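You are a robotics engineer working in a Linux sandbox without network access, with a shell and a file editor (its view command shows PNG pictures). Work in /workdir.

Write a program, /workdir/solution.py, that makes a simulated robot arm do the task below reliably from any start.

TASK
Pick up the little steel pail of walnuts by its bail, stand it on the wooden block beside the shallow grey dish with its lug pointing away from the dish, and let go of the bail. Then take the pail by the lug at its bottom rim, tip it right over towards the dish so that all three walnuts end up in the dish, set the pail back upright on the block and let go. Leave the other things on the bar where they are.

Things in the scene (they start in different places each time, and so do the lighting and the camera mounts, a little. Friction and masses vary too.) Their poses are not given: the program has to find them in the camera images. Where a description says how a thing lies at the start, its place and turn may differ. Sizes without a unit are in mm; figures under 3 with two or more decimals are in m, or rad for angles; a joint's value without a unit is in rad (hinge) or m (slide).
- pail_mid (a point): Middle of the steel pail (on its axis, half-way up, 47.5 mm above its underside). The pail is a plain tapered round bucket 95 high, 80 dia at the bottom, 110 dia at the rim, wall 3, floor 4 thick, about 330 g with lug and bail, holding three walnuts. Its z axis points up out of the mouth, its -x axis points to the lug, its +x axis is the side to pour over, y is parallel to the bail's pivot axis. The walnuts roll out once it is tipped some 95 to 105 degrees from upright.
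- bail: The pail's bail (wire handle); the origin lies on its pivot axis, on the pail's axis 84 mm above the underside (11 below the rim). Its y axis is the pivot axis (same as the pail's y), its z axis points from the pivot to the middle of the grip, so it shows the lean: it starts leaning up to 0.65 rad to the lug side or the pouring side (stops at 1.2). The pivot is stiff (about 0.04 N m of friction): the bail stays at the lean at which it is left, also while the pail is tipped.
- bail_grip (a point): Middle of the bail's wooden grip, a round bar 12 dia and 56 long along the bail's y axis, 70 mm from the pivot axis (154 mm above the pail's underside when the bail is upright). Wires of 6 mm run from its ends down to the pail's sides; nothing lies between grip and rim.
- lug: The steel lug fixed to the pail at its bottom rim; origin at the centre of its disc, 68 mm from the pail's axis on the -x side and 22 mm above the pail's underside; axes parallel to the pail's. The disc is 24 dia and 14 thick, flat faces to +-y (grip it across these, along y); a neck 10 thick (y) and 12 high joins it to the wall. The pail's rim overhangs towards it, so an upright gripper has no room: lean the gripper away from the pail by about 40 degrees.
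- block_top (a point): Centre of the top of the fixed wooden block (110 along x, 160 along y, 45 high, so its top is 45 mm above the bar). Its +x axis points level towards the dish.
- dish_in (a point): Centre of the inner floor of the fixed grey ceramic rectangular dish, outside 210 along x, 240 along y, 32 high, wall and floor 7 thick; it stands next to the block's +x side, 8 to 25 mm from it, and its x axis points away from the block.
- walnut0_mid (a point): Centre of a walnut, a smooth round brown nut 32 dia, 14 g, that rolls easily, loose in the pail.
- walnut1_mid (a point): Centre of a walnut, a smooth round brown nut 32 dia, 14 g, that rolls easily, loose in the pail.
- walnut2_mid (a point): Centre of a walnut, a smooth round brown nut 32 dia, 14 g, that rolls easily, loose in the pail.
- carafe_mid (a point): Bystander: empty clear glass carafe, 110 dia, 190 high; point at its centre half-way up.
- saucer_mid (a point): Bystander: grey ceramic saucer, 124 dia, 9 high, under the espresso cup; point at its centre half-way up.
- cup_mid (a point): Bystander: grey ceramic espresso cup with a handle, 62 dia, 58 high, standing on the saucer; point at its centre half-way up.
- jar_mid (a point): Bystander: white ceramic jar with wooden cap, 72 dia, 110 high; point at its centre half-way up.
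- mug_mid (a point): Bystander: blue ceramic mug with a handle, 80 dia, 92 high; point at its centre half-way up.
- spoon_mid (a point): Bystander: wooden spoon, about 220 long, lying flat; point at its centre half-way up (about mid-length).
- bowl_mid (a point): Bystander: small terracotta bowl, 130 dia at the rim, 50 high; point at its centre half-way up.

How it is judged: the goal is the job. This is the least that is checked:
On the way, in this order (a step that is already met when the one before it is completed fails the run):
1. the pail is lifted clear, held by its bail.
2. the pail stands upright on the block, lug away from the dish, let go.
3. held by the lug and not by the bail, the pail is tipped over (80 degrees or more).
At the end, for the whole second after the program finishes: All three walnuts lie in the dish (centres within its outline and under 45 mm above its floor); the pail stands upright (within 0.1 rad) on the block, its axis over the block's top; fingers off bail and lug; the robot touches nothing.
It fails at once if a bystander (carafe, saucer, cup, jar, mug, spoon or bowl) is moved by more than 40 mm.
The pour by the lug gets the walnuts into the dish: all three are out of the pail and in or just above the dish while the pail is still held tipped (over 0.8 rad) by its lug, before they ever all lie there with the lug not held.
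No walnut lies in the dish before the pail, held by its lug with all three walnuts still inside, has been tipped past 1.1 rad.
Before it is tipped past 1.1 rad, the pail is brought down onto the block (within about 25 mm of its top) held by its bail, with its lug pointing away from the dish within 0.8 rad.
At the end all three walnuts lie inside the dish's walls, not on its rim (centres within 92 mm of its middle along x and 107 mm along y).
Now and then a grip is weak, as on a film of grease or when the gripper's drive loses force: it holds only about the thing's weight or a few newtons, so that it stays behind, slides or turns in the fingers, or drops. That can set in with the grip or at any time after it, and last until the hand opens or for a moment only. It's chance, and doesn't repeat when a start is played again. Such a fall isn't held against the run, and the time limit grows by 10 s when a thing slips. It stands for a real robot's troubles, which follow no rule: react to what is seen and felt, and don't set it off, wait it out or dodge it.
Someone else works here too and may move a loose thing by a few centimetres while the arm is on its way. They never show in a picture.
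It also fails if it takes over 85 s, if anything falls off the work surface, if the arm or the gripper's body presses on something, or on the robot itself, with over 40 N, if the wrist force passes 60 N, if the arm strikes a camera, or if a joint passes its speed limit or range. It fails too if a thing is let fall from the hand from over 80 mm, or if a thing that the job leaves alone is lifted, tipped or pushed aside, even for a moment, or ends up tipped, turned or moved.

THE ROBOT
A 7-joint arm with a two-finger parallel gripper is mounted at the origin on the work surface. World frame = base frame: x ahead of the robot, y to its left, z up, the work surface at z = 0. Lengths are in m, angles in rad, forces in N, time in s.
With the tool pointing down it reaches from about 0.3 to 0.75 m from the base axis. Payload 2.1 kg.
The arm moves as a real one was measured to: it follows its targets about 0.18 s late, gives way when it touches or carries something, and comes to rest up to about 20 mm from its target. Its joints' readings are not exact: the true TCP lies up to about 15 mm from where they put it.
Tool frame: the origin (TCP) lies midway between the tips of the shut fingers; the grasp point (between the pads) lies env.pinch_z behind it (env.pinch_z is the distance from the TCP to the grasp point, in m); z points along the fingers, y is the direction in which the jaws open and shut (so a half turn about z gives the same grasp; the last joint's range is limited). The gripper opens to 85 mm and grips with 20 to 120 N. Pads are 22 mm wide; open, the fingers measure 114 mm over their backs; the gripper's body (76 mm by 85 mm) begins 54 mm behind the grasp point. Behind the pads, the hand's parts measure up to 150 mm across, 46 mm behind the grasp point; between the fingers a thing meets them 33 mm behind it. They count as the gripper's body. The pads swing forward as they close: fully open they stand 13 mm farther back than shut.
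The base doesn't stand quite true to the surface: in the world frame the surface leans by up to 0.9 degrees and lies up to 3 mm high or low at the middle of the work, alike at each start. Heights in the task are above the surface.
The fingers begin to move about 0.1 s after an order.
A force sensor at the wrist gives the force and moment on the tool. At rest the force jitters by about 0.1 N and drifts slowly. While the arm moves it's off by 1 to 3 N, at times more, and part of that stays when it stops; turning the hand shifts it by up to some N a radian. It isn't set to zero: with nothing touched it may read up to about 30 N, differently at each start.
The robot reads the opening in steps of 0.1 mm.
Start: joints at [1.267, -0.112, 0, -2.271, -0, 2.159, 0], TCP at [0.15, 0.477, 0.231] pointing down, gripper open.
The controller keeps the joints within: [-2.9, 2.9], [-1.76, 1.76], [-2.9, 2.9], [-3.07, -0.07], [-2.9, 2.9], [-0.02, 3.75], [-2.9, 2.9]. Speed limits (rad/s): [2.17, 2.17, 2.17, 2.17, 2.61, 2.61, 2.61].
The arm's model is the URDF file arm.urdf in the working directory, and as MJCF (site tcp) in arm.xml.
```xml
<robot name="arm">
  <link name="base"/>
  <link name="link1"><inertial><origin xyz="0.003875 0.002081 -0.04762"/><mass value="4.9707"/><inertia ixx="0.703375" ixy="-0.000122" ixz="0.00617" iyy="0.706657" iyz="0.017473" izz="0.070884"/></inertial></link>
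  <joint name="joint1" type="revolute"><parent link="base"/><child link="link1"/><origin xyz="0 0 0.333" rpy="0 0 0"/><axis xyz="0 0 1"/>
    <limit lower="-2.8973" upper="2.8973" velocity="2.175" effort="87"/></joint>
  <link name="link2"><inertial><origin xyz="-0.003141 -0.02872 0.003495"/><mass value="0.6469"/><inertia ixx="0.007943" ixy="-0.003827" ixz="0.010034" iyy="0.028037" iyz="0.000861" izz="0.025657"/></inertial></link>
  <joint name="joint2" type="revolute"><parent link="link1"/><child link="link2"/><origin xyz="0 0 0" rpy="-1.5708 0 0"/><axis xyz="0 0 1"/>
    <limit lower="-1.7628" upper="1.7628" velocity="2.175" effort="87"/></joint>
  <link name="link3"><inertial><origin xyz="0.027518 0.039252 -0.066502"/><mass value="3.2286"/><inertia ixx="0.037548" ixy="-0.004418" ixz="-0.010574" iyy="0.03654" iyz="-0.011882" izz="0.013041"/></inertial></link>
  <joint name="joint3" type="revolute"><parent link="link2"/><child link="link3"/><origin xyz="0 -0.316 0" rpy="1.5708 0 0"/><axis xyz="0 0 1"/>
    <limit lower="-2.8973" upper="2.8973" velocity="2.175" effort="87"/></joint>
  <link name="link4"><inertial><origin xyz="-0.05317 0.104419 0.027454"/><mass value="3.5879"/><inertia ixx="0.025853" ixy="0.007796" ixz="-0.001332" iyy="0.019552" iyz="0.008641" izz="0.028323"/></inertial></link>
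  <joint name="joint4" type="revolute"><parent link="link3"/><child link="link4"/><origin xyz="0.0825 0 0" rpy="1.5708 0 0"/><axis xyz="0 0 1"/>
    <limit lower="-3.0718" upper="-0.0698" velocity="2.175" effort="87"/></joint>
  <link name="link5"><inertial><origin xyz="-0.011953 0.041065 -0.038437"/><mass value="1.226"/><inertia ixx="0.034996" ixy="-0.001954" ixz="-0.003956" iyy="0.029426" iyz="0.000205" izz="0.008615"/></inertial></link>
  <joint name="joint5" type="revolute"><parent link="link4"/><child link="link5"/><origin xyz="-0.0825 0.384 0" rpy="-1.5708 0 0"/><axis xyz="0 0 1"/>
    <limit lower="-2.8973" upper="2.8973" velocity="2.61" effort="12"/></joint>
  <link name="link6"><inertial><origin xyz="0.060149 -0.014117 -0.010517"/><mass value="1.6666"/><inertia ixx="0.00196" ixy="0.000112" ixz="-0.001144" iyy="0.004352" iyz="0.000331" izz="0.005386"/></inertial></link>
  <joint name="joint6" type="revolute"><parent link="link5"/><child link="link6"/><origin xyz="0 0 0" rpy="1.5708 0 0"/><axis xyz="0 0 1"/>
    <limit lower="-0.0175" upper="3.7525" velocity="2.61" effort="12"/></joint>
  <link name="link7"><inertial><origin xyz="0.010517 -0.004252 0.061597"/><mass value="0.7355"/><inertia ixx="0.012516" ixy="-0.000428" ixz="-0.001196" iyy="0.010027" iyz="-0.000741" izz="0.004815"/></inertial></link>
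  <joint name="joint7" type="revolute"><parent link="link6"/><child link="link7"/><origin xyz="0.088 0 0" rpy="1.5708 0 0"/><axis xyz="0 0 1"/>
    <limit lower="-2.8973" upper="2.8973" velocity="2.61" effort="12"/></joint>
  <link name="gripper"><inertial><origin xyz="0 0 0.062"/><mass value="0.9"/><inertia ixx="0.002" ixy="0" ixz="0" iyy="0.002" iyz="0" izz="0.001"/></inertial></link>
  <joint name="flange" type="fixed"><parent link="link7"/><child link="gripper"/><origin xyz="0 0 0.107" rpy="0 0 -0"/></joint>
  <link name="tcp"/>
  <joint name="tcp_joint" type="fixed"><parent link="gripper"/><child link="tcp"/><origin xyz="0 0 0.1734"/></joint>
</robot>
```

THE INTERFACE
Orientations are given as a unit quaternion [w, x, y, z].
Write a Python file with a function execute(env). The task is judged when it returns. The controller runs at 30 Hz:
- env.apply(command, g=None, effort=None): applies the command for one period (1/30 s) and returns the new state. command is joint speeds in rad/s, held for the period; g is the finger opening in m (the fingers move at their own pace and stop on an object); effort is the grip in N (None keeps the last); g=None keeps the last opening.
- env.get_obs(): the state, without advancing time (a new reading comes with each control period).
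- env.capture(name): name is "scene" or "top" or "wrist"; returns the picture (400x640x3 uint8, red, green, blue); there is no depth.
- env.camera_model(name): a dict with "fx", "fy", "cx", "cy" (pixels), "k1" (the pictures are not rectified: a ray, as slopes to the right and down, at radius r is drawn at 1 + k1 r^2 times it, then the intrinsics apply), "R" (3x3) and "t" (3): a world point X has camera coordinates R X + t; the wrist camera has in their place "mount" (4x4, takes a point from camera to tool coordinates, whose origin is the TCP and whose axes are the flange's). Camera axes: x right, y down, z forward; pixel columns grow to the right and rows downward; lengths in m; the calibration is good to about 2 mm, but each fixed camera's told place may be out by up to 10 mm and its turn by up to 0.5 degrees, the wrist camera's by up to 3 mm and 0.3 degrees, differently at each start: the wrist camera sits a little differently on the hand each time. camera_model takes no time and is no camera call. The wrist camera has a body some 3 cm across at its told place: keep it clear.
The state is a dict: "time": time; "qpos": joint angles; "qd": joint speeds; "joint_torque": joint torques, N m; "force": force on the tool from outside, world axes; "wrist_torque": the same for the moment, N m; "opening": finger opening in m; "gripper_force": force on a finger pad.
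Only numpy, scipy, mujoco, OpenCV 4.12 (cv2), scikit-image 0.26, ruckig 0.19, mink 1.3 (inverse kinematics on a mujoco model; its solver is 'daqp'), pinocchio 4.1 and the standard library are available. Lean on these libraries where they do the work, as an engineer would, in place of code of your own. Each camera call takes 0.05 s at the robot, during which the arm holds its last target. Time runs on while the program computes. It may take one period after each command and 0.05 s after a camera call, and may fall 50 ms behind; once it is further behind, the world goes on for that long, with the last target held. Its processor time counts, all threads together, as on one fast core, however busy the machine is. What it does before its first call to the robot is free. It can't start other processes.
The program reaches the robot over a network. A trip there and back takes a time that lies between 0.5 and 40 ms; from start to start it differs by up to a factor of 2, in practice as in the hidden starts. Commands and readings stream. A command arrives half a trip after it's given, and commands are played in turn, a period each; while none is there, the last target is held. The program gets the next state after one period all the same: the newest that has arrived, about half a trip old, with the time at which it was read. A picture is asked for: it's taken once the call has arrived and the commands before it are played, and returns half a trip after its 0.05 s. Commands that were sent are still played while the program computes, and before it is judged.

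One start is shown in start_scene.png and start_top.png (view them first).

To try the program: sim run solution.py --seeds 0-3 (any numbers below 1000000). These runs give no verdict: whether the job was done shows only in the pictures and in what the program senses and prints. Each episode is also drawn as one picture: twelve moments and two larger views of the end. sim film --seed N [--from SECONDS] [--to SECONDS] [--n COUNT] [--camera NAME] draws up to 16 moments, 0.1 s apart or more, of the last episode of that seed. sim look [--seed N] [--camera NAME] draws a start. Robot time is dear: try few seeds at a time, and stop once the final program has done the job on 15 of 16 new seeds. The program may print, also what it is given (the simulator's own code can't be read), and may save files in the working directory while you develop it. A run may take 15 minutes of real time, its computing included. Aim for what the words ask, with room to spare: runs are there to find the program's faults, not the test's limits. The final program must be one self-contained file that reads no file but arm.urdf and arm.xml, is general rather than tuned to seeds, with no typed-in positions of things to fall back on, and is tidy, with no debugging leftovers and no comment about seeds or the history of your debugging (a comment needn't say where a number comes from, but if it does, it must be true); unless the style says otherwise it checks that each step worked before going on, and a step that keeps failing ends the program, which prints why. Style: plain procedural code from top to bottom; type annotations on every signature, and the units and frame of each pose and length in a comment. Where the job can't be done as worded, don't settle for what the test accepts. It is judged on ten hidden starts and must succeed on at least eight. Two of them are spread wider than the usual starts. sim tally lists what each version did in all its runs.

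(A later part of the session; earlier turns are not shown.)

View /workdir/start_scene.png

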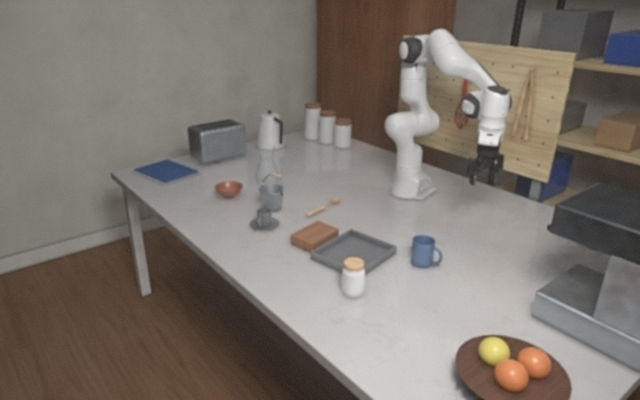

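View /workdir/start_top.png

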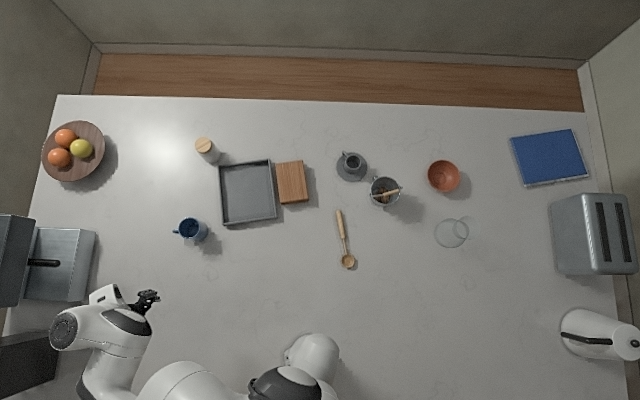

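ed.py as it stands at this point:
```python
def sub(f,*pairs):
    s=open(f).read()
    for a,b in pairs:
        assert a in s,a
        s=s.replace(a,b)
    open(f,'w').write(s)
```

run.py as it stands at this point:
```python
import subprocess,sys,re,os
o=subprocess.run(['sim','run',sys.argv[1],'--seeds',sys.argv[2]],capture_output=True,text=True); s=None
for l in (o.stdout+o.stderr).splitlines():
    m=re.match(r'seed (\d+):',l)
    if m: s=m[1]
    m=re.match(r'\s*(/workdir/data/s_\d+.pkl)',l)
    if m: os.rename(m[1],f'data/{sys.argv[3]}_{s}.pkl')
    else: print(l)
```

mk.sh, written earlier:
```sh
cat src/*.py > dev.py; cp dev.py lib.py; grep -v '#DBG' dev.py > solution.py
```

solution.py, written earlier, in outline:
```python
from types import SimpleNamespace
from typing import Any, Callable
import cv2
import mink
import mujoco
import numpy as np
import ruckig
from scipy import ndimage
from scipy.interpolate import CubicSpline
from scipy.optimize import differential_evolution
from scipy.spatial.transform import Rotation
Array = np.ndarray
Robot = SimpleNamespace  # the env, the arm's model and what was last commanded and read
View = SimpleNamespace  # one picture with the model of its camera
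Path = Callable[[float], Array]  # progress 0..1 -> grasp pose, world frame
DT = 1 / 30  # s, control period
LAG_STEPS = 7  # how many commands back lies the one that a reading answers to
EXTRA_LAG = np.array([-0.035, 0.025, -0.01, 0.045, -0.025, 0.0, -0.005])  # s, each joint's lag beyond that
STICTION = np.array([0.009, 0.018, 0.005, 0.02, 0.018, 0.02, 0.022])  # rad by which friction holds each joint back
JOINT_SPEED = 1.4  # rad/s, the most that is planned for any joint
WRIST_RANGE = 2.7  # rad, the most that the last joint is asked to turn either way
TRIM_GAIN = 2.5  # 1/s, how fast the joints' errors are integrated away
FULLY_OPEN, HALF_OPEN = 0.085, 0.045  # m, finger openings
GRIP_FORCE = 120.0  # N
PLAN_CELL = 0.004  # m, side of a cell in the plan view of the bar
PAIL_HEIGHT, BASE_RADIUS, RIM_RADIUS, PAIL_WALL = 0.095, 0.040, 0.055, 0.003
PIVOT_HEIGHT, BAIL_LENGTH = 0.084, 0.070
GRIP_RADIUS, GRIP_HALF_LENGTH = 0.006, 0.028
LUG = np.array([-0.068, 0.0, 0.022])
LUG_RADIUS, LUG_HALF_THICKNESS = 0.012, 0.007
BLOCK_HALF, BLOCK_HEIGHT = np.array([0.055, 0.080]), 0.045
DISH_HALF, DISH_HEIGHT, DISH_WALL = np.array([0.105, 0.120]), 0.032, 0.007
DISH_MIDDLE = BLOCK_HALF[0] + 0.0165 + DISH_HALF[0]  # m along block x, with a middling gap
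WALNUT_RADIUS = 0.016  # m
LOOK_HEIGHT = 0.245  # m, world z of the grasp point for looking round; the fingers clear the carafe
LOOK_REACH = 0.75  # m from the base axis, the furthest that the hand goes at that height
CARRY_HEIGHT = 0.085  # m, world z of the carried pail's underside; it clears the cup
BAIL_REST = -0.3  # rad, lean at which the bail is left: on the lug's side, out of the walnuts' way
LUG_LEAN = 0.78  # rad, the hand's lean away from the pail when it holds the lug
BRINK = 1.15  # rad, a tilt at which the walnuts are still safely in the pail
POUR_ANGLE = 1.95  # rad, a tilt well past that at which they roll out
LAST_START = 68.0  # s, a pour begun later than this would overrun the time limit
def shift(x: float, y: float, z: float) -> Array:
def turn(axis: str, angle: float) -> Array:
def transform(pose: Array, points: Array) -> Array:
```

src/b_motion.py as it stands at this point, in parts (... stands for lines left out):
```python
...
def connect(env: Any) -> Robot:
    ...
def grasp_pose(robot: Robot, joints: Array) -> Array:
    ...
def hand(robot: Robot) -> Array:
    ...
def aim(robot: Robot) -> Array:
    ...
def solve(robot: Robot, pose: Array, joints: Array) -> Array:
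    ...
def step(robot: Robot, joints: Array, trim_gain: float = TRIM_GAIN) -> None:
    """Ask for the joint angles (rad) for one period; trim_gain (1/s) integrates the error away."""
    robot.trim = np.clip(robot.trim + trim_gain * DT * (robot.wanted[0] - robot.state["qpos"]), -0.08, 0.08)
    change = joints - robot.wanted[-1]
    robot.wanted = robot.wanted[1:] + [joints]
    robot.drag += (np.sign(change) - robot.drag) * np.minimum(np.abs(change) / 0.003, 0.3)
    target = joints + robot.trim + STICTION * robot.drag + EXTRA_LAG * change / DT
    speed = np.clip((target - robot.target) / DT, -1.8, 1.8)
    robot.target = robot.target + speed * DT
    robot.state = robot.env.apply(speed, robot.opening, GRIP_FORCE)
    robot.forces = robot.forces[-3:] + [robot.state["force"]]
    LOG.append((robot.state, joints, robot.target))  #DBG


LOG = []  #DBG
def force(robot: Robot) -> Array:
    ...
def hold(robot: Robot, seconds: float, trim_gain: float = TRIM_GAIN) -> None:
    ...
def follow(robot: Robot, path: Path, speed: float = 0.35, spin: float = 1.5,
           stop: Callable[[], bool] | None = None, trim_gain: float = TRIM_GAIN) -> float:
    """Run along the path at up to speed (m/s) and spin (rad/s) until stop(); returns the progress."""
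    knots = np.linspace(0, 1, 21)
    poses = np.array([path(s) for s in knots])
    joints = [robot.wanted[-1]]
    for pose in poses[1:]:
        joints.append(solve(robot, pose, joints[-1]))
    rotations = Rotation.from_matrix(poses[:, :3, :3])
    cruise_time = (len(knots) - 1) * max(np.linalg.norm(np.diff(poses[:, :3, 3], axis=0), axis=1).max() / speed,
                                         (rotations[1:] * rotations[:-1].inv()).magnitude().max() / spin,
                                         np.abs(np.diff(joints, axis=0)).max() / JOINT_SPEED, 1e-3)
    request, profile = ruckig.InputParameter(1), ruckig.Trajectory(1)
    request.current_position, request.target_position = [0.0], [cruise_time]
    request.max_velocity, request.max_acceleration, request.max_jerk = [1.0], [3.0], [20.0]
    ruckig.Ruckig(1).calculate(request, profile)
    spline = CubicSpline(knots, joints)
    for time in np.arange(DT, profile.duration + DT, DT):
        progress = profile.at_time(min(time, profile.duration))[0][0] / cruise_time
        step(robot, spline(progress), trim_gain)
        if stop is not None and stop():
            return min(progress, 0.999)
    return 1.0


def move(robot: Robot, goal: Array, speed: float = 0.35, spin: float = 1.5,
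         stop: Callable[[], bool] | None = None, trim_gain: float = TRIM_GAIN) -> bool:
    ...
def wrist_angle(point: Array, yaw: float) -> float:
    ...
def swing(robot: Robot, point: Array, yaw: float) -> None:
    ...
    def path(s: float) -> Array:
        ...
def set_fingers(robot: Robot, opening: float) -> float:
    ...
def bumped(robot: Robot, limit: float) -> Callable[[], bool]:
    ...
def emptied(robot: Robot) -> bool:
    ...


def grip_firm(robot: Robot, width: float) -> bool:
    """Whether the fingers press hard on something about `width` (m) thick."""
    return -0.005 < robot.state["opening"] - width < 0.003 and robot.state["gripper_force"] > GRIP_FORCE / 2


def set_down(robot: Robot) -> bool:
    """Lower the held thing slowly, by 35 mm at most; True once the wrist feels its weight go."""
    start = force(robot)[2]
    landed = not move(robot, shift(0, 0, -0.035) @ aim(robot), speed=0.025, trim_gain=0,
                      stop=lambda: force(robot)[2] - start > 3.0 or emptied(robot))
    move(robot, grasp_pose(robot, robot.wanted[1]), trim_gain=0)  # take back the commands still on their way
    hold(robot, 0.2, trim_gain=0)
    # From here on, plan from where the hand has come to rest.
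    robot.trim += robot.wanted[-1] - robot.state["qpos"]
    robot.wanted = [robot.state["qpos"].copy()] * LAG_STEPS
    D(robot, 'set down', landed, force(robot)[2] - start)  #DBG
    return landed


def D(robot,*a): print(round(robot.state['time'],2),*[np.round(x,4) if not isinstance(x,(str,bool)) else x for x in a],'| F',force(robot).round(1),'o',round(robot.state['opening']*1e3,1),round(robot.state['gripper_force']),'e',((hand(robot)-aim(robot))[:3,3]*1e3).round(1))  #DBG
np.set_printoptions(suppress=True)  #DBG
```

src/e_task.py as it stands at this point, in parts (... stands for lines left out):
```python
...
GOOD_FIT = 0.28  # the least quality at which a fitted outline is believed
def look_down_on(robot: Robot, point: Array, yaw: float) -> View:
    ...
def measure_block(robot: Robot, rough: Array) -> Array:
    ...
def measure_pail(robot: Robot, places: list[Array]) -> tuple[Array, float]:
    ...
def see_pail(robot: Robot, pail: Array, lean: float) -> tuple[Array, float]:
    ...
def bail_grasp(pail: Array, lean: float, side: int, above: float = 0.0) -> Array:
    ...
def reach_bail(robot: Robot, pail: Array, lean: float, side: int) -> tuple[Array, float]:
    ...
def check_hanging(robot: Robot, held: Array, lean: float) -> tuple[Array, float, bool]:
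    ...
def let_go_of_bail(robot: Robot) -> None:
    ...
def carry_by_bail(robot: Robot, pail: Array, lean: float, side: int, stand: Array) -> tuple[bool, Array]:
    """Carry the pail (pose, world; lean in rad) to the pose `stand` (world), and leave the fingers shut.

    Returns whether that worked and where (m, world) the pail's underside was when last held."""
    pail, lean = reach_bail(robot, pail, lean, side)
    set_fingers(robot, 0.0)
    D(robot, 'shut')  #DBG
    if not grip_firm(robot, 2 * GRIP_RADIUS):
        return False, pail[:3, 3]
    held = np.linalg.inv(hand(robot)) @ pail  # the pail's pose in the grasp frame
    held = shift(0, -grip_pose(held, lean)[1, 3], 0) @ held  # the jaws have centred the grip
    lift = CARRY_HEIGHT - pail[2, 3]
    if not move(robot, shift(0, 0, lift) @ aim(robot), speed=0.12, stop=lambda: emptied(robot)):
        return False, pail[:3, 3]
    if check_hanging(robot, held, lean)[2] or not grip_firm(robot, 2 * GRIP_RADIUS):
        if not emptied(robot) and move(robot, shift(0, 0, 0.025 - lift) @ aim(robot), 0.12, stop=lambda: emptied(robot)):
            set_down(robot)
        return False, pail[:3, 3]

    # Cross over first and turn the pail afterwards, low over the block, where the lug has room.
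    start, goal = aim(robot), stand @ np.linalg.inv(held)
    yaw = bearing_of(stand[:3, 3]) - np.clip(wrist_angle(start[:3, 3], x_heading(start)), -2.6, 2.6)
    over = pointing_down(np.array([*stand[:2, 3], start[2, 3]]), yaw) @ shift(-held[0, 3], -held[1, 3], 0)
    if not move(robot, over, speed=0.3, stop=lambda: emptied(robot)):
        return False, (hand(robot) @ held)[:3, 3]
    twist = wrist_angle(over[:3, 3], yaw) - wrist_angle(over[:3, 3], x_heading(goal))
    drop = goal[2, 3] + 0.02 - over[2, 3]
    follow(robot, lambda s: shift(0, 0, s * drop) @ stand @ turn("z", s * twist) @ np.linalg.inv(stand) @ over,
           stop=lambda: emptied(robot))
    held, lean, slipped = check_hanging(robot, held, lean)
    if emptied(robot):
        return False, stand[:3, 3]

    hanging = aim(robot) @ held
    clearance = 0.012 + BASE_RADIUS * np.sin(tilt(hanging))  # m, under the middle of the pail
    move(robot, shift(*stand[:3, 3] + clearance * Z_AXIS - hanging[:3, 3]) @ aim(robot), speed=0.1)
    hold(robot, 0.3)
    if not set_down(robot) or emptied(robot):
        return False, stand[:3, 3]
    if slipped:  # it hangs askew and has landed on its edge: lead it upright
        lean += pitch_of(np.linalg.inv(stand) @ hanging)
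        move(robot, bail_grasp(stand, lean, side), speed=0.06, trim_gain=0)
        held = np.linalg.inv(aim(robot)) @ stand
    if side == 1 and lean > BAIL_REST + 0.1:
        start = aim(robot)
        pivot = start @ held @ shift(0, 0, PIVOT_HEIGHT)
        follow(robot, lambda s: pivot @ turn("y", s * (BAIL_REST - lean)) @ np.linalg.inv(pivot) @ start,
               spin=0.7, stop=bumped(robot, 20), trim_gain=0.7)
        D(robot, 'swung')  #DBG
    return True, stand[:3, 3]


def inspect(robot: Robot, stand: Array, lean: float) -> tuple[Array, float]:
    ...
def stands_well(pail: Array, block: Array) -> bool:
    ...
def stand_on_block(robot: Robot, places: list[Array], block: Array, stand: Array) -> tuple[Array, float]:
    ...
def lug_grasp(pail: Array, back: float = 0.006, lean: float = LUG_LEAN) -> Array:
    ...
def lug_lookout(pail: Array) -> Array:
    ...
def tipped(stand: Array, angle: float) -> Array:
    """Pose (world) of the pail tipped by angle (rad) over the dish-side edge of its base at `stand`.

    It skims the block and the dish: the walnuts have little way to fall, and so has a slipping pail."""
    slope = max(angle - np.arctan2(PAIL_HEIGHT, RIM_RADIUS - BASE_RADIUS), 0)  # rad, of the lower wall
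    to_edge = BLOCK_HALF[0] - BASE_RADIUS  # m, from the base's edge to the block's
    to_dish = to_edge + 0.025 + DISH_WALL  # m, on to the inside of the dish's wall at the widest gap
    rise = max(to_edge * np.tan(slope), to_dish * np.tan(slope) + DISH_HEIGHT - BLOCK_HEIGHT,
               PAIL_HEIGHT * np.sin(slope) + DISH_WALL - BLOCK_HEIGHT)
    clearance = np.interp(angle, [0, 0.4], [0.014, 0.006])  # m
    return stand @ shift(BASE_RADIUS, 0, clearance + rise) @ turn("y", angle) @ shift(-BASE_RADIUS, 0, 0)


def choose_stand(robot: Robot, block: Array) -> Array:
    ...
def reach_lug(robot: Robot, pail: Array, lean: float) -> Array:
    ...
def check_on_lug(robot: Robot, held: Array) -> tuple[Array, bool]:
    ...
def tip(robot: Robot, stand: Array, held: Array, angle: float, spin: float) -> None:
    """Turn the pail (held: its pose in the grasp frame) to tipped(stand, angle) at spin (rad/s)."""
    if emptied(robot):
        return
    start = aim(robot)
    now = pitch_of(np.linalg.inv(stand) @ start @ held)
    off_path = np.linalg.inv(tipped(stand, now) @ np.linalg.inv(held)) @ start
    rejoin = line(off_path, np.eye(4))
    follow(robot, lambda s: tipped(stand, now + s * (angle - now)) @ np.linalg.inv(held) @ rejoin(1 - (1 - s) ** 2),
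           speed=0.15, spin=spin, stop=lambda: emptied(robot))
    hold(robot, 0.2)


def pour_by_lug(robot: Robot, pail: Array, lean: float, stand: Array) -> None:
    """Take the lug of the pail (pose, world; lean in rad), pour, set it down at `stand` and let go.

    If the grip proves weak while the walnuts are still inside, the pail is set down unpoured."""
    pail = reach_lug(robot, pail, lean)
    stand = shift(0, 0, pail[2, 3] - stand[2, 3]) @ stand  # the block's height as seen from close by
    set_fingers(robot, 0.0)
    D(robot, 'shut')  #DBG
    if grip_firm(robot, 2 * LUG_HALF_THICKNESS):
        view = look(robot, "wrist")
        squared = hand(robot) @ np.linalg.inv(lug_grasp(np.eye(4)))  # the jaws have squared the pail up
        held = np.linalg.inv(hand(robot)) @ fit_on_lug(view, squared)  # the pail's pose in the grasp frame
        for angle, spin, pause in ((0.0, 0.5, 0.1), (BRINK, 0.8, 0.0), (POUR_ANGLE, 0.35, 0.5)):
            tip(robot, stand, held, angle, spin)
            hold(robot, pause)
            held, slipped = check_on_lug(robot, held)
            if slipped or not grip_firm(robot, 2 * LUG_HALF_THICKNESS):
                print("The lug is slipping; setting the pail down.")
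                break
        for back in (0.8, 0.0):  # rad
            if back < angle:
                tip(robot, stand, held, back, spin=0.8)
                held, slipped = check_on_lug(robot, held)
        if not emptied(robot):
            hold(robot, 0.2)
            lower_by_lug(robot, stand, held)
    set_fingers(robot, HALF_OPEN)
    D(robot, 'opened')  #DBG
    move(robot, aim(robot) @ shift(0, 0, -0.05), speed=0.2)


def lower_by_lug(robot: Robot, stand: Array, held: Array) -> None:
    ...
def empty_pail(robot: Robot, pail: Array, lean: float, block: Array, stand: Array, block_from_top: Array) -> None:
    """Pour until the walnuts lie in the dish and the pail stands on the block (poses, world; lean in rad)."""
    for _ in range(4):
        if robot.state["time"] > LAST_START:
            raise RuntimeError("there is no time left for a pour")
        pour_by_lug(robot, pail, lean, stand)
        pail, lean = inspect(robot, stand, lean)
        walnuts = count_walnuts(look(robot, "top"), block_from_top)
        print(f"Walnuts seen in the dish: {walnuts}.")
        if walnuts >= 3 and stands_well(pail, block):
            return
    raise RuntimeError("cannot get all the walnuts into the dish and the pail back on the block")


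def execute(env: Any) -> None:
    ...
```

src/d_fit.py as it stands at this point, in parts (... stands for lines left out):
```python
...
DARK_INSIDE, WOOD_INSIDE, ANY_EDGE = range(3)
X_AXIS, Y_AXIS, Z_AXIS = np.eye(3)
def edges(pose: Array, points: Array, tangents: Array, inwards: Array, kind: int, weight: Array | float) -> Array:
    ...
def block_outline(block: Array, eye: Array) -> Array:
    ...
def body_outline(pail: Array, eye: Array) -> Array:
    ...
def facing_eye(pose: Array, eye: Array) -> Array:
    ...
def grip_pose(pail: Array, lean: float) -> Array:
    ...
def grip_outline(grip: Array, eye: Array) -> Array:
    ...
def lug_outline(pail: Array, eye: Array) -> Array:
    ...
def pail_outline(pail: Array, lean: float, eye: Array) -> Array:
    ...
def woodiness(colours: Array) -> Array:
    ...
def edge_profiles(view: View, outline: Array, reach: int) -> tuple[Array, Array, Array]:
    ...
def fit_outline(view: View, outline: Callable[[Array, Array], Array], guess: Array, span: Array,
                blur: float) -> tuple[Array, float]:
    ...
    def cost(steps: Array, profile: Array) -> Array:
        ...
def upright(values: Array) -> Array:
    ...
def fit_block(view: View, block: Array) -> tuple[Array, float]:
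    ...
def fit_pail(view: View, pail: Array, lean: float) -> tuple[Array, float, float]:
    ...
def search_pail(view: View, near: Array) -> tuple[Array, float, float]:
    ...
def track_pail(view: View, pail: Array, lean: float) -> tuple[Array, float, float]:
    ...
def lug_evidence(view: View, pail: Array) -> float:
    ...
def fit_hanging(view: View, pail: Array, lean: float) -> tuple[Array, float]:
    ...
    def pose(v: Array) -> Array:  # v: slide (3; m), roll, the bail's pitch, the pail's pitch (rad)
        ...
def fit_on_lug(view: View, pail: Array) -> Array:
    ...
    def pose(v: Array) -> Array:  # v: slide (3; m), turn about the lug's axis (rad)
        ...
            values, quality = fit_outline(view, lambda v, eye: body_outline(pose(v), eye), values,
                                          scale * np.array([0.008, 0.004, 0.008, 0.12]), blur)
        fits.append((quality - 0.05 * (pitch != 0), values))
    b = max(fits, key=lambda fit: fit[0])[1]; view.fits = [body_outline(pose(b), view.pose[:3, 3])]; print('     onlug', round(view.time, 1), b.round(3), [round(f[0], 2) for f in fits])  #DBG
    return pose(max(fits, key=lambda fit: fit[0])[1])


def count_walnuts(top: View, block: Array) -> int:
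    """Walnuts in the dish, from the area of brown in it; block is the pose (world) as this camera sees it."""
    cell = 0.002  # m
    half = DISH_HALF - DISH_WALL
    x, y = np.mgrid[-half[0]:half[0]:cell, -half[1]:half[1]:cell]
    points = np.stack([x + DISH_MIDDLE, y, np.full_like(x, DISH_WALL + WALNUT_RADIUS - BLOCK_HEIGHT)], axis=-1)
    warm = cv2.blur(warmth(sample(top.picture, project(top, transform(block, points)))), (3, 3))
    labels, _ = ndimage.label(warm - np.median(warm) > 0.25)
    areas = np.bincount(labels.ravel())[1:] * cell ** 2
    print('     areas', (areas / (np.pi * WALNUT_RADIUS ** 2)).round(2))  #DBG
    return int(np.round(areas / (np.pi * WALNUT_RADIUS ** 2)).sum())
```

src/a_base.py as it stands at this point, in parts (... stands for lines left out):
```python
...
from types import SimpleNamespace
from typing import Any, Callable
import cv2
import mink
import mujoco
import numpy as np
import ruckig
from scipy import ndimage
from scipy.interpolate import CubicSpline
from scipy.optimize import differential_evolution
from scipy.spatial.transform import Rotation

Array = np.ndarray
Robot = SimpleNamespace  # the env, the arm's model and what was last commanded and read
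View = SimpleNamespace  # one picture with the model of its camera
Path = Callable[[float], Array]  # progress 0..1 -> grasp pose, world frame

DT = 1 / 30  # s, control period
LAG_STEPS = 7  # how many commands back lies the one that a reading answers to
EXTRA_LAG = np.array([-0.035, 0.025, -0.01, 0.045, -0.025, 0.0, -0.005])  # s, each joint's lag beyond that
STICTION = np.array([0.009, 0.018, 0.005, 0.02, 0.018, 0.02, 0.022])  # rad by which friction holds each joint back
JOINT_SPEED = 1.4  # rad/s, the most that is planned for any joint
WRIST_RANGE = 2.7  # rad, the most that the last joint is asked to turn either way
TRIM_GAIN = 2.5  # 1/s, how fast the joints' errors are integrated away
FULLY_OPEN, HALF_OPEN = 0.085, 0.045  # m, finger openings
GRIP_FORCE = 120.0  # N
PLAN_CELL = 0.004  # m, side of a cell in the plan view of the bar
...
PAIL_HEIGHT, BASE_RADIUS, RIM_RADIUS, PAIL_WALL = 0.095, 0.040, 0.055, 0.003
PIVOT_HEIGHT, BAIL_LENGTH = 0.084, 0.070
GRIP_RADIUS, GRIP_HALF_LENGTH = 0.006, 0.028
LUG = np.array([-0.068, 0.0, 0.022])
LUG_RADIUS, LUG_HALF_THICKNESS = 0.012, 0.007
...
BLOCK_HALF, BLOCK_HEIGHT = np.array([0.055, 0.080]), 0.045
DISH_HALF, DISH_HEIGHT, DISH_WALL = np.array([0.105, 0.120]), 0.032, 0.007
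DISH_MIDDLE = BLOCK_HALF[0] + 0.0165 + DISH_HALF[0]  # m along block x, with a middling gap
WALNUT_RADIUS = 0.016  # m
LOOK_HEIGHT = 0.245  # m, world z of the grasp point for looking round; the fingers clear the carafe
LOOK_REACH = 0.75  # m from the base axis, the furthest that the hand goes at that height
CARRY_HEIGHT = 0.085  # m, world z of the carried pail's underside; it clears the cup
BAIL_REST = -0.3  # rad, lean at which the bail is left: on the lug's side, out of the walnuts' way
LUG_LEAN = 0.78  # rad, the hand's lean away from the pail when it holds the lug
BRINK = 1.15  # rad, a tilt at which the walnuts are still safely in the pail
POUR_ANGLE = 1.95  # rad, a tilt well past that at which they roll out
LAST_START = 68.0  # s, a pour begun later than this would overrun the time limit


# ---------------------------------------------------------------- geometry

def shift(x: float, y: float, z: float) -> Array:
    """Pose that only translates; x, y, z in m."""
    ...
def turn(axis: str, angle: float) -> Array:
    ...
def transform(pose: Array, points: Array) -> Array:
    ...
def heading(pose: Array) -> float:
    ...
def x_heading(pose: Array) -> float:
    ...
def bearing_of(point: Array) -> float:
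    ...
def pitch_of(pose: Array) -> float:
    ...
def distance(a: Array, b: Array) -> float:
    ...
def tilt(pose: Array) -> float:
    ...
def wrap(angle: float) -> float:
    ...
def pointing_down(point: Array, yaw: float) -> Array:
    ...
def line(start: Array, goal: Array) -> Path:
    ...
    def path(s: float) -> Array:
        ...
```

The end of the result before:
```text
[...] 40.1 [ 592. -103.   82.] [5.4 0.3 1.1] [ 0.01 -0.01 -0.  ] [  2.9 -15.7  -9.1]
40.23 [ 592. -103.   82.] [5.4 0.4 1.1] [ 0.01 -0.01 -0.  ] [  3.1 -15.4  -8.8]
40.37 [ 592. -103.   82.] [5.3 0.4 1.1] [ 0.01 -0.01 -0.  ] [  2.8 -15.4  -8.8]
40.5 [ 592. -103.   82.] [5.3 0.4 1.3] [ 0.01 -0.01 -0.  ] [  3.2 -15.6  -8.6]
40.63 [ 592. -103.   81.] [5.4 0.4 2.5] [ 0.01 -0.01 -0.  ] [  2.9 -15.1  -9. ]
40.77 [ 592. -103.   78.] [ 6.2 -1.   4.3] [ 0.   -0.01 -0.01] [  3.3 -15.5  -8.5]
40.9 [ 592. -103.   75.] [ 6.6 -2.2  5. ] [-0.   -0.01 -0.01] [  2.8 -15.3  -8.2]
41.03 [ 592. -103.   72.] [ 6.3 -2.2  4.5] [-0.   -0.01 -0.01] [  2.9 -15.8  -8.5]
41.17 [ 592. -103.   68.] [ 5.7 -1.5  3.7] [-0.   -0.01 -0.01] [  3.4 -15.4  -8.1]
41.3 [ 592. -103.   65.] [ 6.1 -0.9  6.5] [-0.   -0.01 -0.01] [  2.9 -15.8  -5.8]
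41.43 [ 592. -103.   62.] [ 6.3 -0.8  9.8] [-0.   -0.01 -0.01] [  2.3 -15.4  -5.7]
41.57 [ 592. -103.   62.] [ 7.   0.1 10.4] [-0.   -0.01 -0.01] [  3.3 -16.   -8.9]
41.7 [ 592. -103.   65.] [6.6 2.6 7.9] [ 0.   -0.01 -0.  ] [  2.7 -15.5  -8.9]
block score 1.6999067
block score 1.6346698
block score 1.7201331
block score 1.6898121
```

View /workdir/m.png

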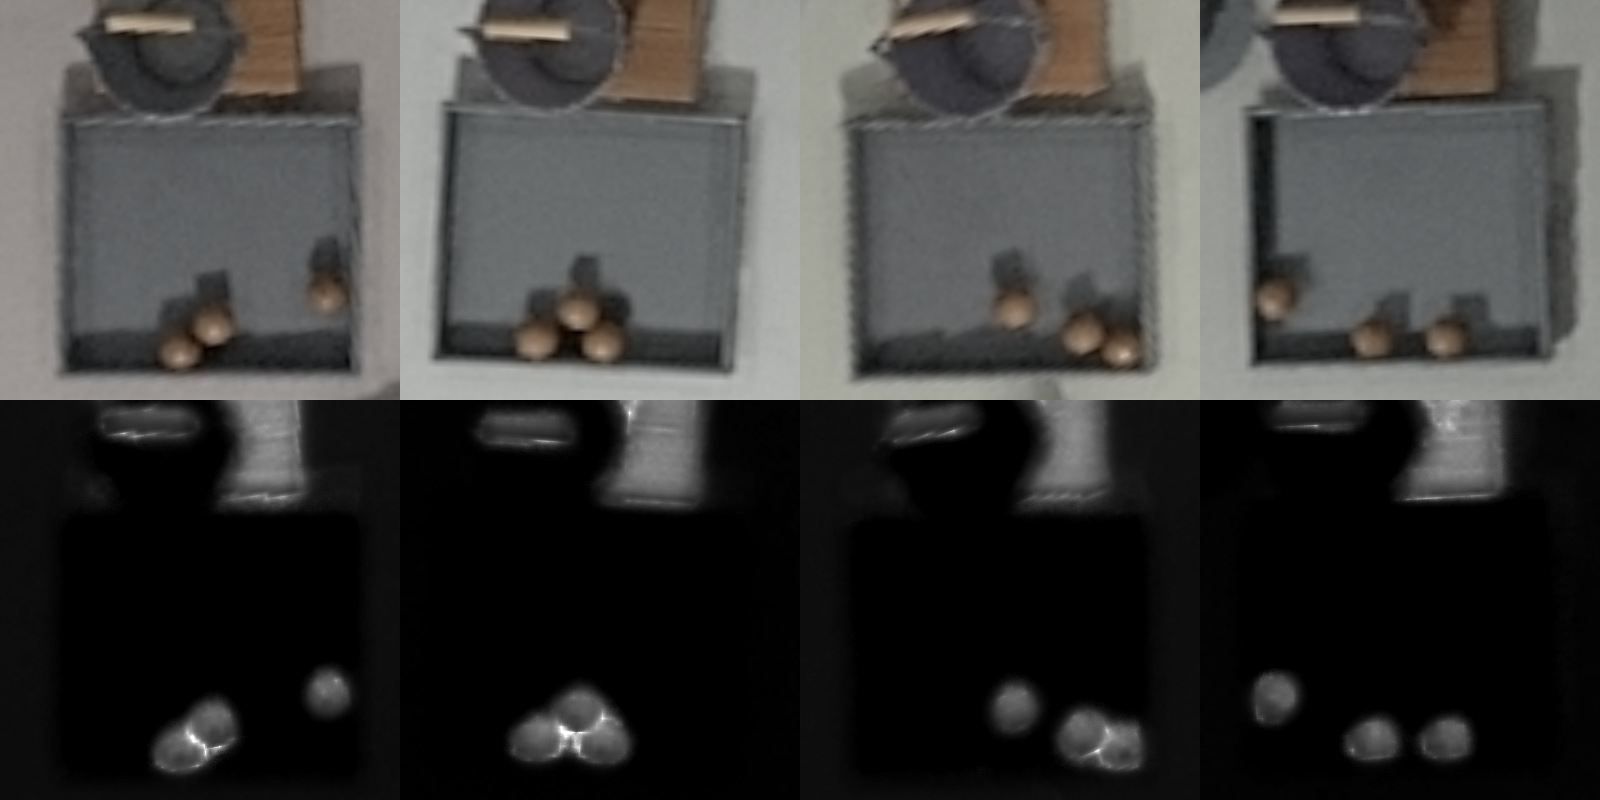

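```bash
cd /workdir; python - <<'E'
from ed import sub
s=open('src/b_motion.py').read()
a=s.index('def step('); b=s.index('    LOG.append')
s=s[:a]+'''def dragged(drag: Array, change: Array) -> Array:
    """The joints' friction state (-1..1) after they have turned by `change` (rad)."""
    return drag + (np.sign(change) - drag) * np.minimum(np.abs(change) / 0.002, 0.3)


def step(robot: Robot, joints: Array, trim_gain: float = TRIM_GAIN) -> None:
    """Ask for the joint angles (rad) for one period; trim_gain (1/s) integrates the error away."""
    before, change = robot.state["qpos"], joints - robot.wanted[-1]
    robot.trim = np.clip(robot.trim + trim_gain * DT * (robot.wanted[0] - before), -0.08, 0.08)
    robot.wanted = robot.wanted[1:] + [joints]
    robot.drag = dragged(robot.drag, change)
    target = joints + robot.trim + STICTION * robot.drag + EXTRA_LAG * change / DT
    speed = np.clip((target - robot.target) / DT, -1.8, 1.8)
    robot.target = robot.target + speed * DT
    robot.state = robot.env.apply(speed, robot.opening, GRIP_FORCE)
    robot.forces = robot.forces[-3:] + [robot.state["force"]]
    if np.array_equal(joints, robot.wanted[0]):  # at rest, the trim may itself turn a joint's friction round
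        drag = dragged(robot.drag, robot.state["qpos"] - before)
        robot.trim, robot.drag = robot.trim - STICTION * (drag - robot.drag), drag
'''+s[b:]
a=s.index('def set_down('); b=s.index('    # From here on')
s=s[:a]+'''def set_down(robot: Robot) -> bool:
    """Lower the held thing slowly, by 35 mm at most; True once the wrist feels its weight go."""
    start, bottom = force(robot)[2], shift(0, 0, -0.035) @ aim(robot)
    for _ in range(3):
        ran_out = move(robot, bottom, speed=0.025, trim_gain=1.5,
                       stop=lambda: force(robot)[2] - start > 3.0 or emptied(robot))
        hold(robot, 0.3, trim_gain=0)
        landed = bool(force(robot)[2] - start > 2.8)
        if landed or ran_out or emptied(robot):
            break
'''+s[b:]
open('src/b_motion.py','w').write(s)
sub('src/b_motion.py',("""trim_gain: float = TRIM_GAIN) -> float:
    \"\"\"Run along the path at up to speed (m/s) and spin (rad/s) until stop(); returns the progress.\"\"\"""","""trim_gain: float = TRIM_GAIN, ramp: float = 0.35) -> bool:
    \"\"\"Run along the path at up to speed (m/s) and spin (rad/s), reached in about `ramp` (s).

    Returns False if stop() cut the motion short.\"\"\""""),("[3.0], [20.0]","[1 / ramp], [6 / ramp]"),
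("return min(progress, 0.999)\n    return 1.0","return False\n    return True"),(" == 1.0",""))
s=open('src/d_fit.py').read()
s=s[:s.index('def count_walnuts')]+'''def count_walnuts(top: View, block: Array) -> int:
    """Number of brown spots in the dish; block is the block's pose (world) as this camera sees it."""
    cell = 0.002  # m
    x, y = np.mgrid[-DISH_HALF[0] + 0.01:DISH_HALF[0]:cell, -DISH_HALF[1]:DISH_HALF[1]:cell]
    points = np.stack([x + DISH_MIDDLE, y, np.full_like(x, DISH_WALL + WALNUT_RADIUS - BLOCK_HEIGHT)], axis=-1)
    colours = cv2.GaussianBlur(sample(top.picture, project(top, transform(block, points))), (0, 0), 2.0)
    warm = warmth(colours)
    brown = np.where(warm - np.median(warm) > 0.25, colours[..., 0] * (colours[..., 0] - colours[..., 2]), 0)
    return len(peak_local_max(brown, min_distance=round(WALNUT_RADIUS / cell), threshold_rel=0.12,
                              exclude_border=1))


'''
open('src/d_fit.py','w').write(s)
sub('src/a_base.py',("import Rotation\n","import Rotation\nfrom skimage.feature import peak_local_max\n"),("68.0  # s, a pour begun","63.0  # s, a second pour begun"))
sub('src/e_task.py',("""    to_edge = BLOCK_HALF[0] - BASE_RADIUS  #""","""    edge = np.interp(angle, [0, 0.6], [BASE_RADIUS, BASE_RADIUS - 0.006])  # m along x, where the base's edge is
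    to_edge = BLOCK_HALF[0] - edge  #"""),("shift(BASE_RADIUS, 0, clearance","shift(edge, 0, clearance"),
("spin=spin, stop=lambda: emptied(robot))","spin=spin, stop=lambda: emptied(robot), ramp=0.6)"),
("lean: float, stand: Array) -> None:\n    \"\"\"Take the lug","lean: float, stand: Array) -> bool:\n    \"\"\"Take the lug"),
("    If the grip proves weak while","    Returns whether it was poured: if the grip proves weak while"),(" the walnuts are still inside, the pail is set down unpoured"," it is still full, it is set down full"),
("    set_fingers(robot, 0.0)\n    D(robot, 'shut')  #DBG\n    if grip_firm(robot, 2 * LUG","    set_fingers(robot, 0.0)\n    angle = 0.0  # rad, the furthest tilt so far\n    D(robot, 'shut')  #DBG\n    if grip_firm(robot, 2 * LUG"),
("shift(0, 0, -0.05), speed=0.2)\n","shift(0, 0, -0.05), speed=0.2)\n    return angle == POUR_ANGLE\n"),
("""        if robot.state["time"] > LAST_START:
            raise RuntimeError("there is no time left for a pour")
        pour_by_lug""","        poured = pour_by_lug"),
("            return\n    raise RuntimeError(\"cannot get all","""            return
        if poured and robot.state["time"] > LAST_START:
            raise RuntimeError("the result does not look right and there is no time to pour again")
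    raise RuntimeError("cannot get all"""))
E
sh mk.sh
cat > t5.py <<'E'
from solution import *
import pickle,glob
for f in sorted(glob.glob('data/r_*.pkl')):
    V=pickle.load(open(f,'rb'))[0]
    for v in V: v.picture=v.picture.astype('f4')
    print(f,count_walnuts(V[-1],b:=fit_block(V[0],spot_block(V[0]))[0]),count_walnuts(V[0],b))
E
python t5.py; python run.py dev.py 6-9 r | grep -v -E "onlug|hang \[|drawn"
```

```text
data/r_0.pkl 3 0
data/r_1.pkl 3 0
data/r_2.pkl 3 0
data/r_3.pkl 3 0
data/r_4.pkl 3 0
data/r_5.pkl 3 0
seed 6: ran (60.38 s, 4.54 s of it while the program computed)
  peaks (forces smoothed over 0.04 s; joint_speed as a share of its limit): {'wrist_N': 7.06, 'joint_speed': 0.55}
  printed:
    block score 1.7683189
    pail scores [0.82 0.81 0.65]
    2.78 block [0.5766 0.0525 0.0467] 1.478 0.6109 | F [0.8 1.4 0.6] o 85.0 0 e [-1.3 -0.9 -1.4]
    4.48 pail [ 0.504 -0.32   0.   ] [ 0.5146 -0.3192  0.0059] 0.9932 -0.326 0.5487 | F [-0.6 -1.2  0.8] o 85.0 0 e [-1.5  0.5 -0.6]
         track 5.7 [ 0.5103 -0.3224  0.0064] -2.18 0.34 [0.61, 0.59, 0.6]
         track 7.1 [ 0.5159 -0.3187  0.0028] 1.0 -0.3 [0.47, 0.47, 0.47]
    7.14 lug [0.6498 0.0602] | F [-1.2 -1.7  1.2] o 85.0 0 e [-3.5 -2.6 -0. ]
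         track 8.6 [ 0.5111 -0.3236  0.0051] -2.16 0.32 [0.64, 0.65, 0.65]
         track 10.5 [ 0.5116 -0.3215  0.0062] -2.13 0.32 [0.57, 0.57, 0.57]
    10.46 at bail [-0.0021 -0.0028  0.0014] | F [-0.7 -1.7  0.8] o 45.0 0 e [ 1.1 -1.9  2.5]
    11.22 shut | F [-1.2 -1.5  2.5] o 8.7 117 e [ 0.3 -1.1  1. ]
    12.79 hanging 0.0022 0.0091 | F [-0.3 -1.8 -3.7] o 8.7 117 e [-3.1  1.9 -3.4]
    17.57 hanging 0.0045 0.0176 | F [-8.4  4.1 -3.7] o 8.7 117 e [-1.1  0.3  0.3]
    19.78 set down True 4.7601 | F [-9.5  4.5  3.1] o 8.7 118 e [0. 0. 0.]
    20.35 opened | F [-8.6  4.1  1.2] o 45.0 0 e [ 1.3 -1.3 -3.8]
         track 24.4 [0.5741 0.0588 0.05  ] 1.11 0.36 [0.58, 0.58, 0.58]
         track 26.2 [0.573  0.0595 0.051 ] 1.08 0.35 [0.56, 0.56, 0.56]
    26.16 at bail [-0.0027  0.0034 -0.0019] | F [-0.1 -1.2  1. ] o 45.0 0 e [ 3.1  1.7 -0.8]
    26.93 shut | F [ 0.3 -1.2  0.8] o 8.6 117 e [ 3.   1.9 -0.7]
    28.14 hanging 0.0021 0.0625 | F [ 0.1 -1.5 -3.6] o 8.6 117 e [-3.3 -0.8  2.7]
    30.01 hanging 0.0032 0.0096 | F [ 0.7  1.1 -3.4] o 8.6 117 e [2.2 4.8 4.3]
    32.23 set down True 4.683 | F [-0.6  0.7  1.6] o 8.6 118 e [0. 0. 0.]
    33.69 swung | F [-0.4  1.4 -1.6] o 8.6 117 e [ 6.4 -4.5  5.1]
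    34.26 opened | F [0.9 1.8 1. ] o 45.0 0 e [10.9 -4.3 10.7]
         track 37.0 [0.5917 0.0482 0.0443] 1.5 -0.15 [0.52, 0.59, 0.59]
         on block [-0.0028 -0.0154 -0.0024] 0.03
         track 38.6 [0.5902 0.0474 0.0461] 1.51 -0.17 [0.66, 0.66, 0.41]
         track 40.4 [0.5897 0.0482 0.0458] 1.47 -0.16 [0.6, 0.6, 0.36]
    40.44 at lug [ 0.0015  0.0044 -0.0001] | F [-5.2 -0.6 -2.2] o 45.0 0 e [1.3 1.8 0.6]
    41.14 shut | F [-4.5 -0.3 -3.9] o 11.5 119 e [2.  0.4 1.1]
    42.77 on lug 0.0002 | F [-4.7 -0.7 -6.7] o 11.5 119 e [-4.2  0.8 -1.7]
    45.44 on lug 0.0007 | F [-5.9 -3.3  2.1] o 11.5 119 e [-0.   0.6 -2.2]
    49.45 on lug 0.0018 | F [-4.9 -2.   2.3] o 11.4 120 e [1.3 0.3 0.8]
    52.11 on lug 0.0025 | F [-5.3 -3.3 -2.8] o 11.4 119 e [ 1.3 -0.   2.6]
    54.31 on lug 0.0016 | F [-5.  -0.6 -6.2] o 11.4 119 e [ 3.9 -1.8  1. ]
    56.02 set down True 3.8049 | F [-4.9 -0.9 -2.4] o 11.4 120 e [0. 0. 0.]
    56.58 opened | F [-4.9 -0.5 -2. ] o 45.0 0 e [0.5 0.9 0.1]
         track 58.7 [0.5802 0.0518 0.0419] 1.48 -0.17 [0.61, 0.61, 0.61]
    Walnuts seen in the dish: 3.
         on block [-0.0003 -0.0036 -0.0047] 0.01
    Done: the walnuts are in the dish and the pail stands on the block.
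seed 7: ran (46.26 s, 3.84 s of it while the program computed)
  peaks (forces smoothed over 0.04 s; joint_speed as a share of its limit): {'wrist_N': 4.96, 'joint_speed': 0.52}
  printed:
    block score 1.7024608
    pail scores [0.95 0.81 0.59]
    3.02 block [ 0.5965 -0.0152  0.0465] 1.3942 0.5426 | F [ 0.6 -7.9  0.3] o 85.0 0 e [-1.6  0.9 -1.4]
    4.41 pail [ 0.56  -0.244  0.   ] [ 0.5731 -0.2548  0.0062] 2.2774 -0.5593 0.6386 | F [-0.4 -8.9  0.3] o 85.0 0 e [-0.3  0.2 -1.9]
         track 6.2 [ 0.569  -0.2573  0.0068] -0.87 0.6 [0.58, 0.58, 0.58]
         track 8.1 [ 0.5718 -0.2558  0.0033] 2.3 -0.55 [0.57, 0.58, 0.58]
    8.05 lug [0.1063 0.5573] | F [ 1.4 -5.9  0.5] o 85.0 0 e [-0.8 -1.  -6.5]
         track 9.7 [ 0.5707 -0.2562  0.0027] 2.28 -0.59 [0.6, 0.6, 0.6]
         track 11.6 [ 0.5698 -0.2568  0.0048] 2.31 -0.58 [0.52, 0.52, 0.52]
    11.62 at bail [-0.0007 -0.0009  0.0009] | F [ 1.7 -6.   0.6] o 45.0 0 e [0.5 0.1 3.3]
    12.41 shut | F [ 1.5 -5.7  1.7] o 8.9 117 e [0.1 0.3 1.1]
    13.97 hanging 0.0003 0.0332 | F [ 1.5 -5.9 -3.4] o 8.9 117 e [-2.   1.5 -4.7]
    17.45 hanging 0.001 0.0343 | F [ 0.6 -8.1 -2.7] o 8.9 117 e [0.8 3.2 2.1]
    19.87 set down True 5.1823 | F [-1.2 -8.1  3. ] o 8.9 118 e [0. 0. 0.]
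    20.43 opened | F [ 0.4 -7.9  0.4] o 45.0 0 e [ 0.8  0.4 -5.5]
         track 23.2 [ 0.5957 -0.0148  0.0418] 1.38 -0.53 [0.67, 0.66, 0.67]
         on block [ 0.0003  0.0009 -0.0047] -0.01
         track 24.8 [ 0.5942 -0.0156  0.0447] 1.38 -0.56 [0.56, 0.56, 0.58]
         track 26.6 [ 0.5935 -0.0152  0.0447] 1.33 -0.55 [0.62, 0.59, 0.52]
    26.63 at lug [ 0.0016  0.0061 -0.0002] | F [-3.8 -8.3 -1.7] o 45.0 0 e [1.8 1.3 1. ]
    27.3 shut | F [-3.8 -8.4 -3. ] o 11.9 117 e [1.9 0.1 1.3]
    28.77 on lug 0.0005 | F [-4.2 -8.1 -5.9] o 11.9 117 e [-5.2 -2.6 -4.9]
    31.44 on lug 0.0003 | F [-4.4 -5.4  2. ] o 11.9 118 e [-0.1 -0.4 -2. ]
    35.44 on lug 0.0018 | F [-3.1 -4.1 -2.3] o 11.7 122 e [ 1.1 -0.1  0.9]
    38.12 on lug 0.0022 | F [-3.7 -7.5 -2.5] o 11.7 122 e [1.2 0.7 1.9]
    40.33 on lug 0.0019 | F [-4.1 -8.1 -4.8] o 11.7 122 e [ 3.6 -1.1  1.5]
    42.02 set down True 3.8563 | F [-4.7 -8.8 -1.1] o 11.7 123 e [0. 0. 0.]
    42.48 opened | F [-4.1 -8.6 -1.8] o 45.0 0 e [ 0.2  0.7 -0.5]
         track 44.6 [ 0.6    -0.0158  0.039 ] 1.39 -0.56 [0.67, 0.68, 0.68]
    Walnuts seen in the dish: 3.
         on block [ 0.     -0.0035 -0.0075] -0.0
    Done: the walnuts are in the dish and the pail stands on the block.
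seed 8: ran (44.86 s, 3.76 s of it while the program computed)
  peaks (forces smoothed over 0.04 s; joint_speed as a share of its limit): {'wrist_N': 7.83, 'joint_speed': 0.48}
  printed:
    block score 1.7169276
    pail scores [0.96 0.8  0.63]
    2.83 block [ 0.5214 -0.0256  0.0436] 1.727 0.5172 | F [-2.7  7.7  3.5] o 85.0 0 e [-1.9  0.4 -0.3]
    4.42 pail [ 0.368 -0.304  0.   ] [ 0.3731 -0.3139  0.0027] 0.5721 -0.6318 0.6451 | F [ 0.1 11.3  3.3] o 85.0 0 e [-2.4  3.3  2.2]
         track 5.8 [ 0.3708 -0.3149  0.0011] -2.59 0.67 [0.57, 0.57, 0.57]
         track 7.3 [ 0.3738 -0.3158  0.0018] 0.61 -0.65 [0.56, 0.56, 0.56]
    7.26 lug [0.0204 0.538 ] | F [ 1.6 12.2  4. ] o 85.0 0 e [-5.2 -1.2  2.5]
         track 8.6 [ 0.3703 -0.3172  0.0035] 0.59 -0.63 [0.62, 0.62, 0.63]
         track 10.5 [ 0.3703 -0.3161  0.0032] 0.6 -0.63 [0.51, 0.51, 0.52]
    10.54 at bail [-0.0021  0.0007  0.0026] | F [ 1.7 11.9  3.7] o 45.0 0 e [ 2.2 -0.7  2.4]
    11.33 shut | F [ 1.3 12.   5.3] o 8.7 117 e [1.4 0.1 1.1]
    12.9 hanging 0.0047 0.0776 | F [ 1.9 11.7 -0.3] o 8.7 117 e [-3.3  2.4 -3.5]
    15.93 hanging 0.002 0.0158 | F [-2.6  6.2 -0.5] o 8.7 117 e [ 1.5 -1.9 -1.5]
    18.41 set down True 5.2598 | F [-4.2  6.1  7. ] o 8.7 118 e [0. 0. 0.]
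    18.98 opened | F [-3.   6.6  3.7] o 45.0 0 e [ 1.3  1.  -6. ]
         track 21.8 [ 0.52   -0.026   0.0391] 1.71 -0.6 [0.67, 0.67, 0.67]
         on block [-0.0001  0.0014 -0.0045] -0.02
         track 23.4 [ 0.519  -0.0267  0.0434] 1.71 -0.62 [0.52, 0.52, 0.52]
         track 25.2 [ 0.5191 -0.0269  0.0444] 1.71 -0.61 [0.56, 0.58, 0.41]
    25.2 at lug [-0.0008  0.0033 -0.0015] | F [5.6 8.7 7.2] o 45.0 0 e [ 3.5  0.7 -0.6]
    25.87 shut | F [5.3 8.3 6.5] o 11.9 117 e [4.5 0.7 1.3]
    27.38 on lug 0.001 | F [5.2 8.7 3. ] o 11.9 117 e [-4.9 -1.8 -7.6]
    30.05 on lug 0.0008 | F [ 4.3 12.1 -2.6] o 11.9 117 e [-0.4  1.5  0.8]
    34.08 on lug 0.0025 | F [ 4.7 10.1 -7. ] o 11.7 123 e [0.5 0.7 0.5]
    36.73 on lug 0.0026 | F [ 4.3 11.6  1.8] o 11.7 123 e [-1.4 -2.4 -0.7]
    38.96 on lug 0.003 | F [5.3 8.1 3.8] o 11.7 123 e [2.5 0.7 0.3]
    40.67 set down True 5.9878 | F [4.8 7.2 9.8] o 11.7 124 e [0. 0. 0.]
    41.14 opened | F [4.9 8.3 7.5] o 45.0 0 e [ 0.2  1.9 -0.4]
         track 43.3 [ 0.5272 -0.0236  0.0385] 1.72 -0.61 [0.7, 0.7, 0.7]
    Walnuts seen in the dish: 3.
         on block [ 0.0011 -0.0061 -0.0052] -0.01
    Done: the walnuts are in the dish and the pail stands on the block.
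seed 9: ran (47.87 s, 3.78 s of it while the program computed)
  peaks (forces smoothed over 0.04 s; joint_speed as a share of its limit): {'wrist_N': 9.06, 'joint_speed': 0.55}
  printed:
    block score 1.6882365
    pail scores [1.04 0.78 0.6 ]
    2.91 block [0.5994 0.0437 0.0456] 1.7172 0.4557 | F [-5.5 -4.1 -3. ] o 85.0 0 e [-0.8 -0.7 -2.2]
    4.51 pail [ 0.516 -0.264  0.   ] [ 0.5215 -0.2736  0.0047] 2.0193 0.533 0.5146 | F [-7.  -3.1 -3.3] o 85.0 0 e [-1.8  4.4  2. ]
         track 6.1 [ 0.5156 -0.2767  0.0065] -1.12 -0.53 [0.43, 0.42, 0.43]
         track 7.8 [ 0.5211 -0.2747  0.0044] 2.02 0.56 [0.55, 0.56, 0.55]
    7.77 lug [0.0155 0.5446] | F [-4.7 -3.8 -3.9] o 85.0 0 e [ -1.1  -3.5 -11.1]
         track 9.5 [ 0.5175 -0.2779  0.0049] 2.0 0.53 [0.52, 0.52, 0.53]
         track 11.4 [ 0.5162 -0.2766  0.0054] 2.0 0.52 [0.46, 0.46, 0.47]
    11.45 at bail [-0.0022 -0.0019  0.0014] | F [-4.1 -3.9 -3.3] o 45.0 0 e [ 1.3 -0.   2.1]
    12.23 shut | F [-5.  -3.6 -1.7] o 8.7 117 e [0.6 0.5 1.1]
    13.8 hanging 0.0045 0.093 | F [-4.1 -3.8 -7.6] o 8.7 117 e [-4.3  0.2 -3.3]
    17.11 hanging 0.0029 0.083 | F [-5.3 -4.4 -7.6] o 8.7 117 e [ 1.8  1.2 -1.8]
    19.57 set down True 5.2793 | F [-7.1 -3.8  1. ] o 8.7 118 e [0. 0. 0.]
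    21.27 swung | F [-5.7 -3.4 -7.4] o 8.7 117 e [ 2.  -4.7  0.5]
    21.84 opened | F [-5.3 -3.5 -6.1] o 45.0 0 e [ 6.3 -4.2  3.5]
         track 24.7 [0.6117 0.0419 0.0434] 1.69 -0.23 [0.51, 0.52, 0.52]
         on block [-0.0035 -0.012  -0.0021] -0.03
         track 26.3 [0.6095 0.0424 0.044 ] 1.69 -0.25 [0.65, 0.65, 0.44]
         track 28.1 [0.6088 0.0432 0.0449] 1.68 -0.22 [0.58, 0.58, 0.39]
    28.15 at lug [0.0017 0.0067 0.0008] | F [-9.1 -1.7 -3.6] o 45.0 0 e [5.  2.1 2.6]
    28.86 shut | F [-8.1 -1.4 -4. ] o 12.0 118 e [3.5 1.7 1.6]
    30.4 on lug 0.0004 | F [-8.3 -1.8 -7.6] o 12.0 117 e [-3.2 -3.8 -2.6]
    33.09 on lug 0.0005 | F [-9.3 -0.7 -6.2] o 12.0 117 e [-1.  -0.7 -1.2]
    37.08 on lug 0.0024 | F [-9.1 -0.5 -7.3] o 11.9 121 e [ 1.1 -0.   0.5]
    39.74 on lug 0.0028 | F [-8.8 -1.8 -6.6] o 11.9 121 e [ 1.1 -0.3 -0.1]
    41.98 on lug 0.0033 | F [-8.9 -1.9 -7.2] o 11.9 121 e [3.1 0.7 0.5]
    43.66 set down True 5.6603 | F [-9.  -2.6 -1.6] o 11.9 121 e [0. 0. 0.]
    44.12 opened | F [-8.8 -1.7 -3.7] o 45.0 0 e [-0.2  1.4 -0.6]
         track 46.3 [0.607  0.0451 0.0411] 1.7 -0.23 [0.54, 0.54, 0.54]
    Walnuts seen in the dish: 3.
         on block [ 0.0003 -0.0077 -0.0045] -0.02
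    Done: the walnuts are in the dish and the pail stands on the block.
4 run
```

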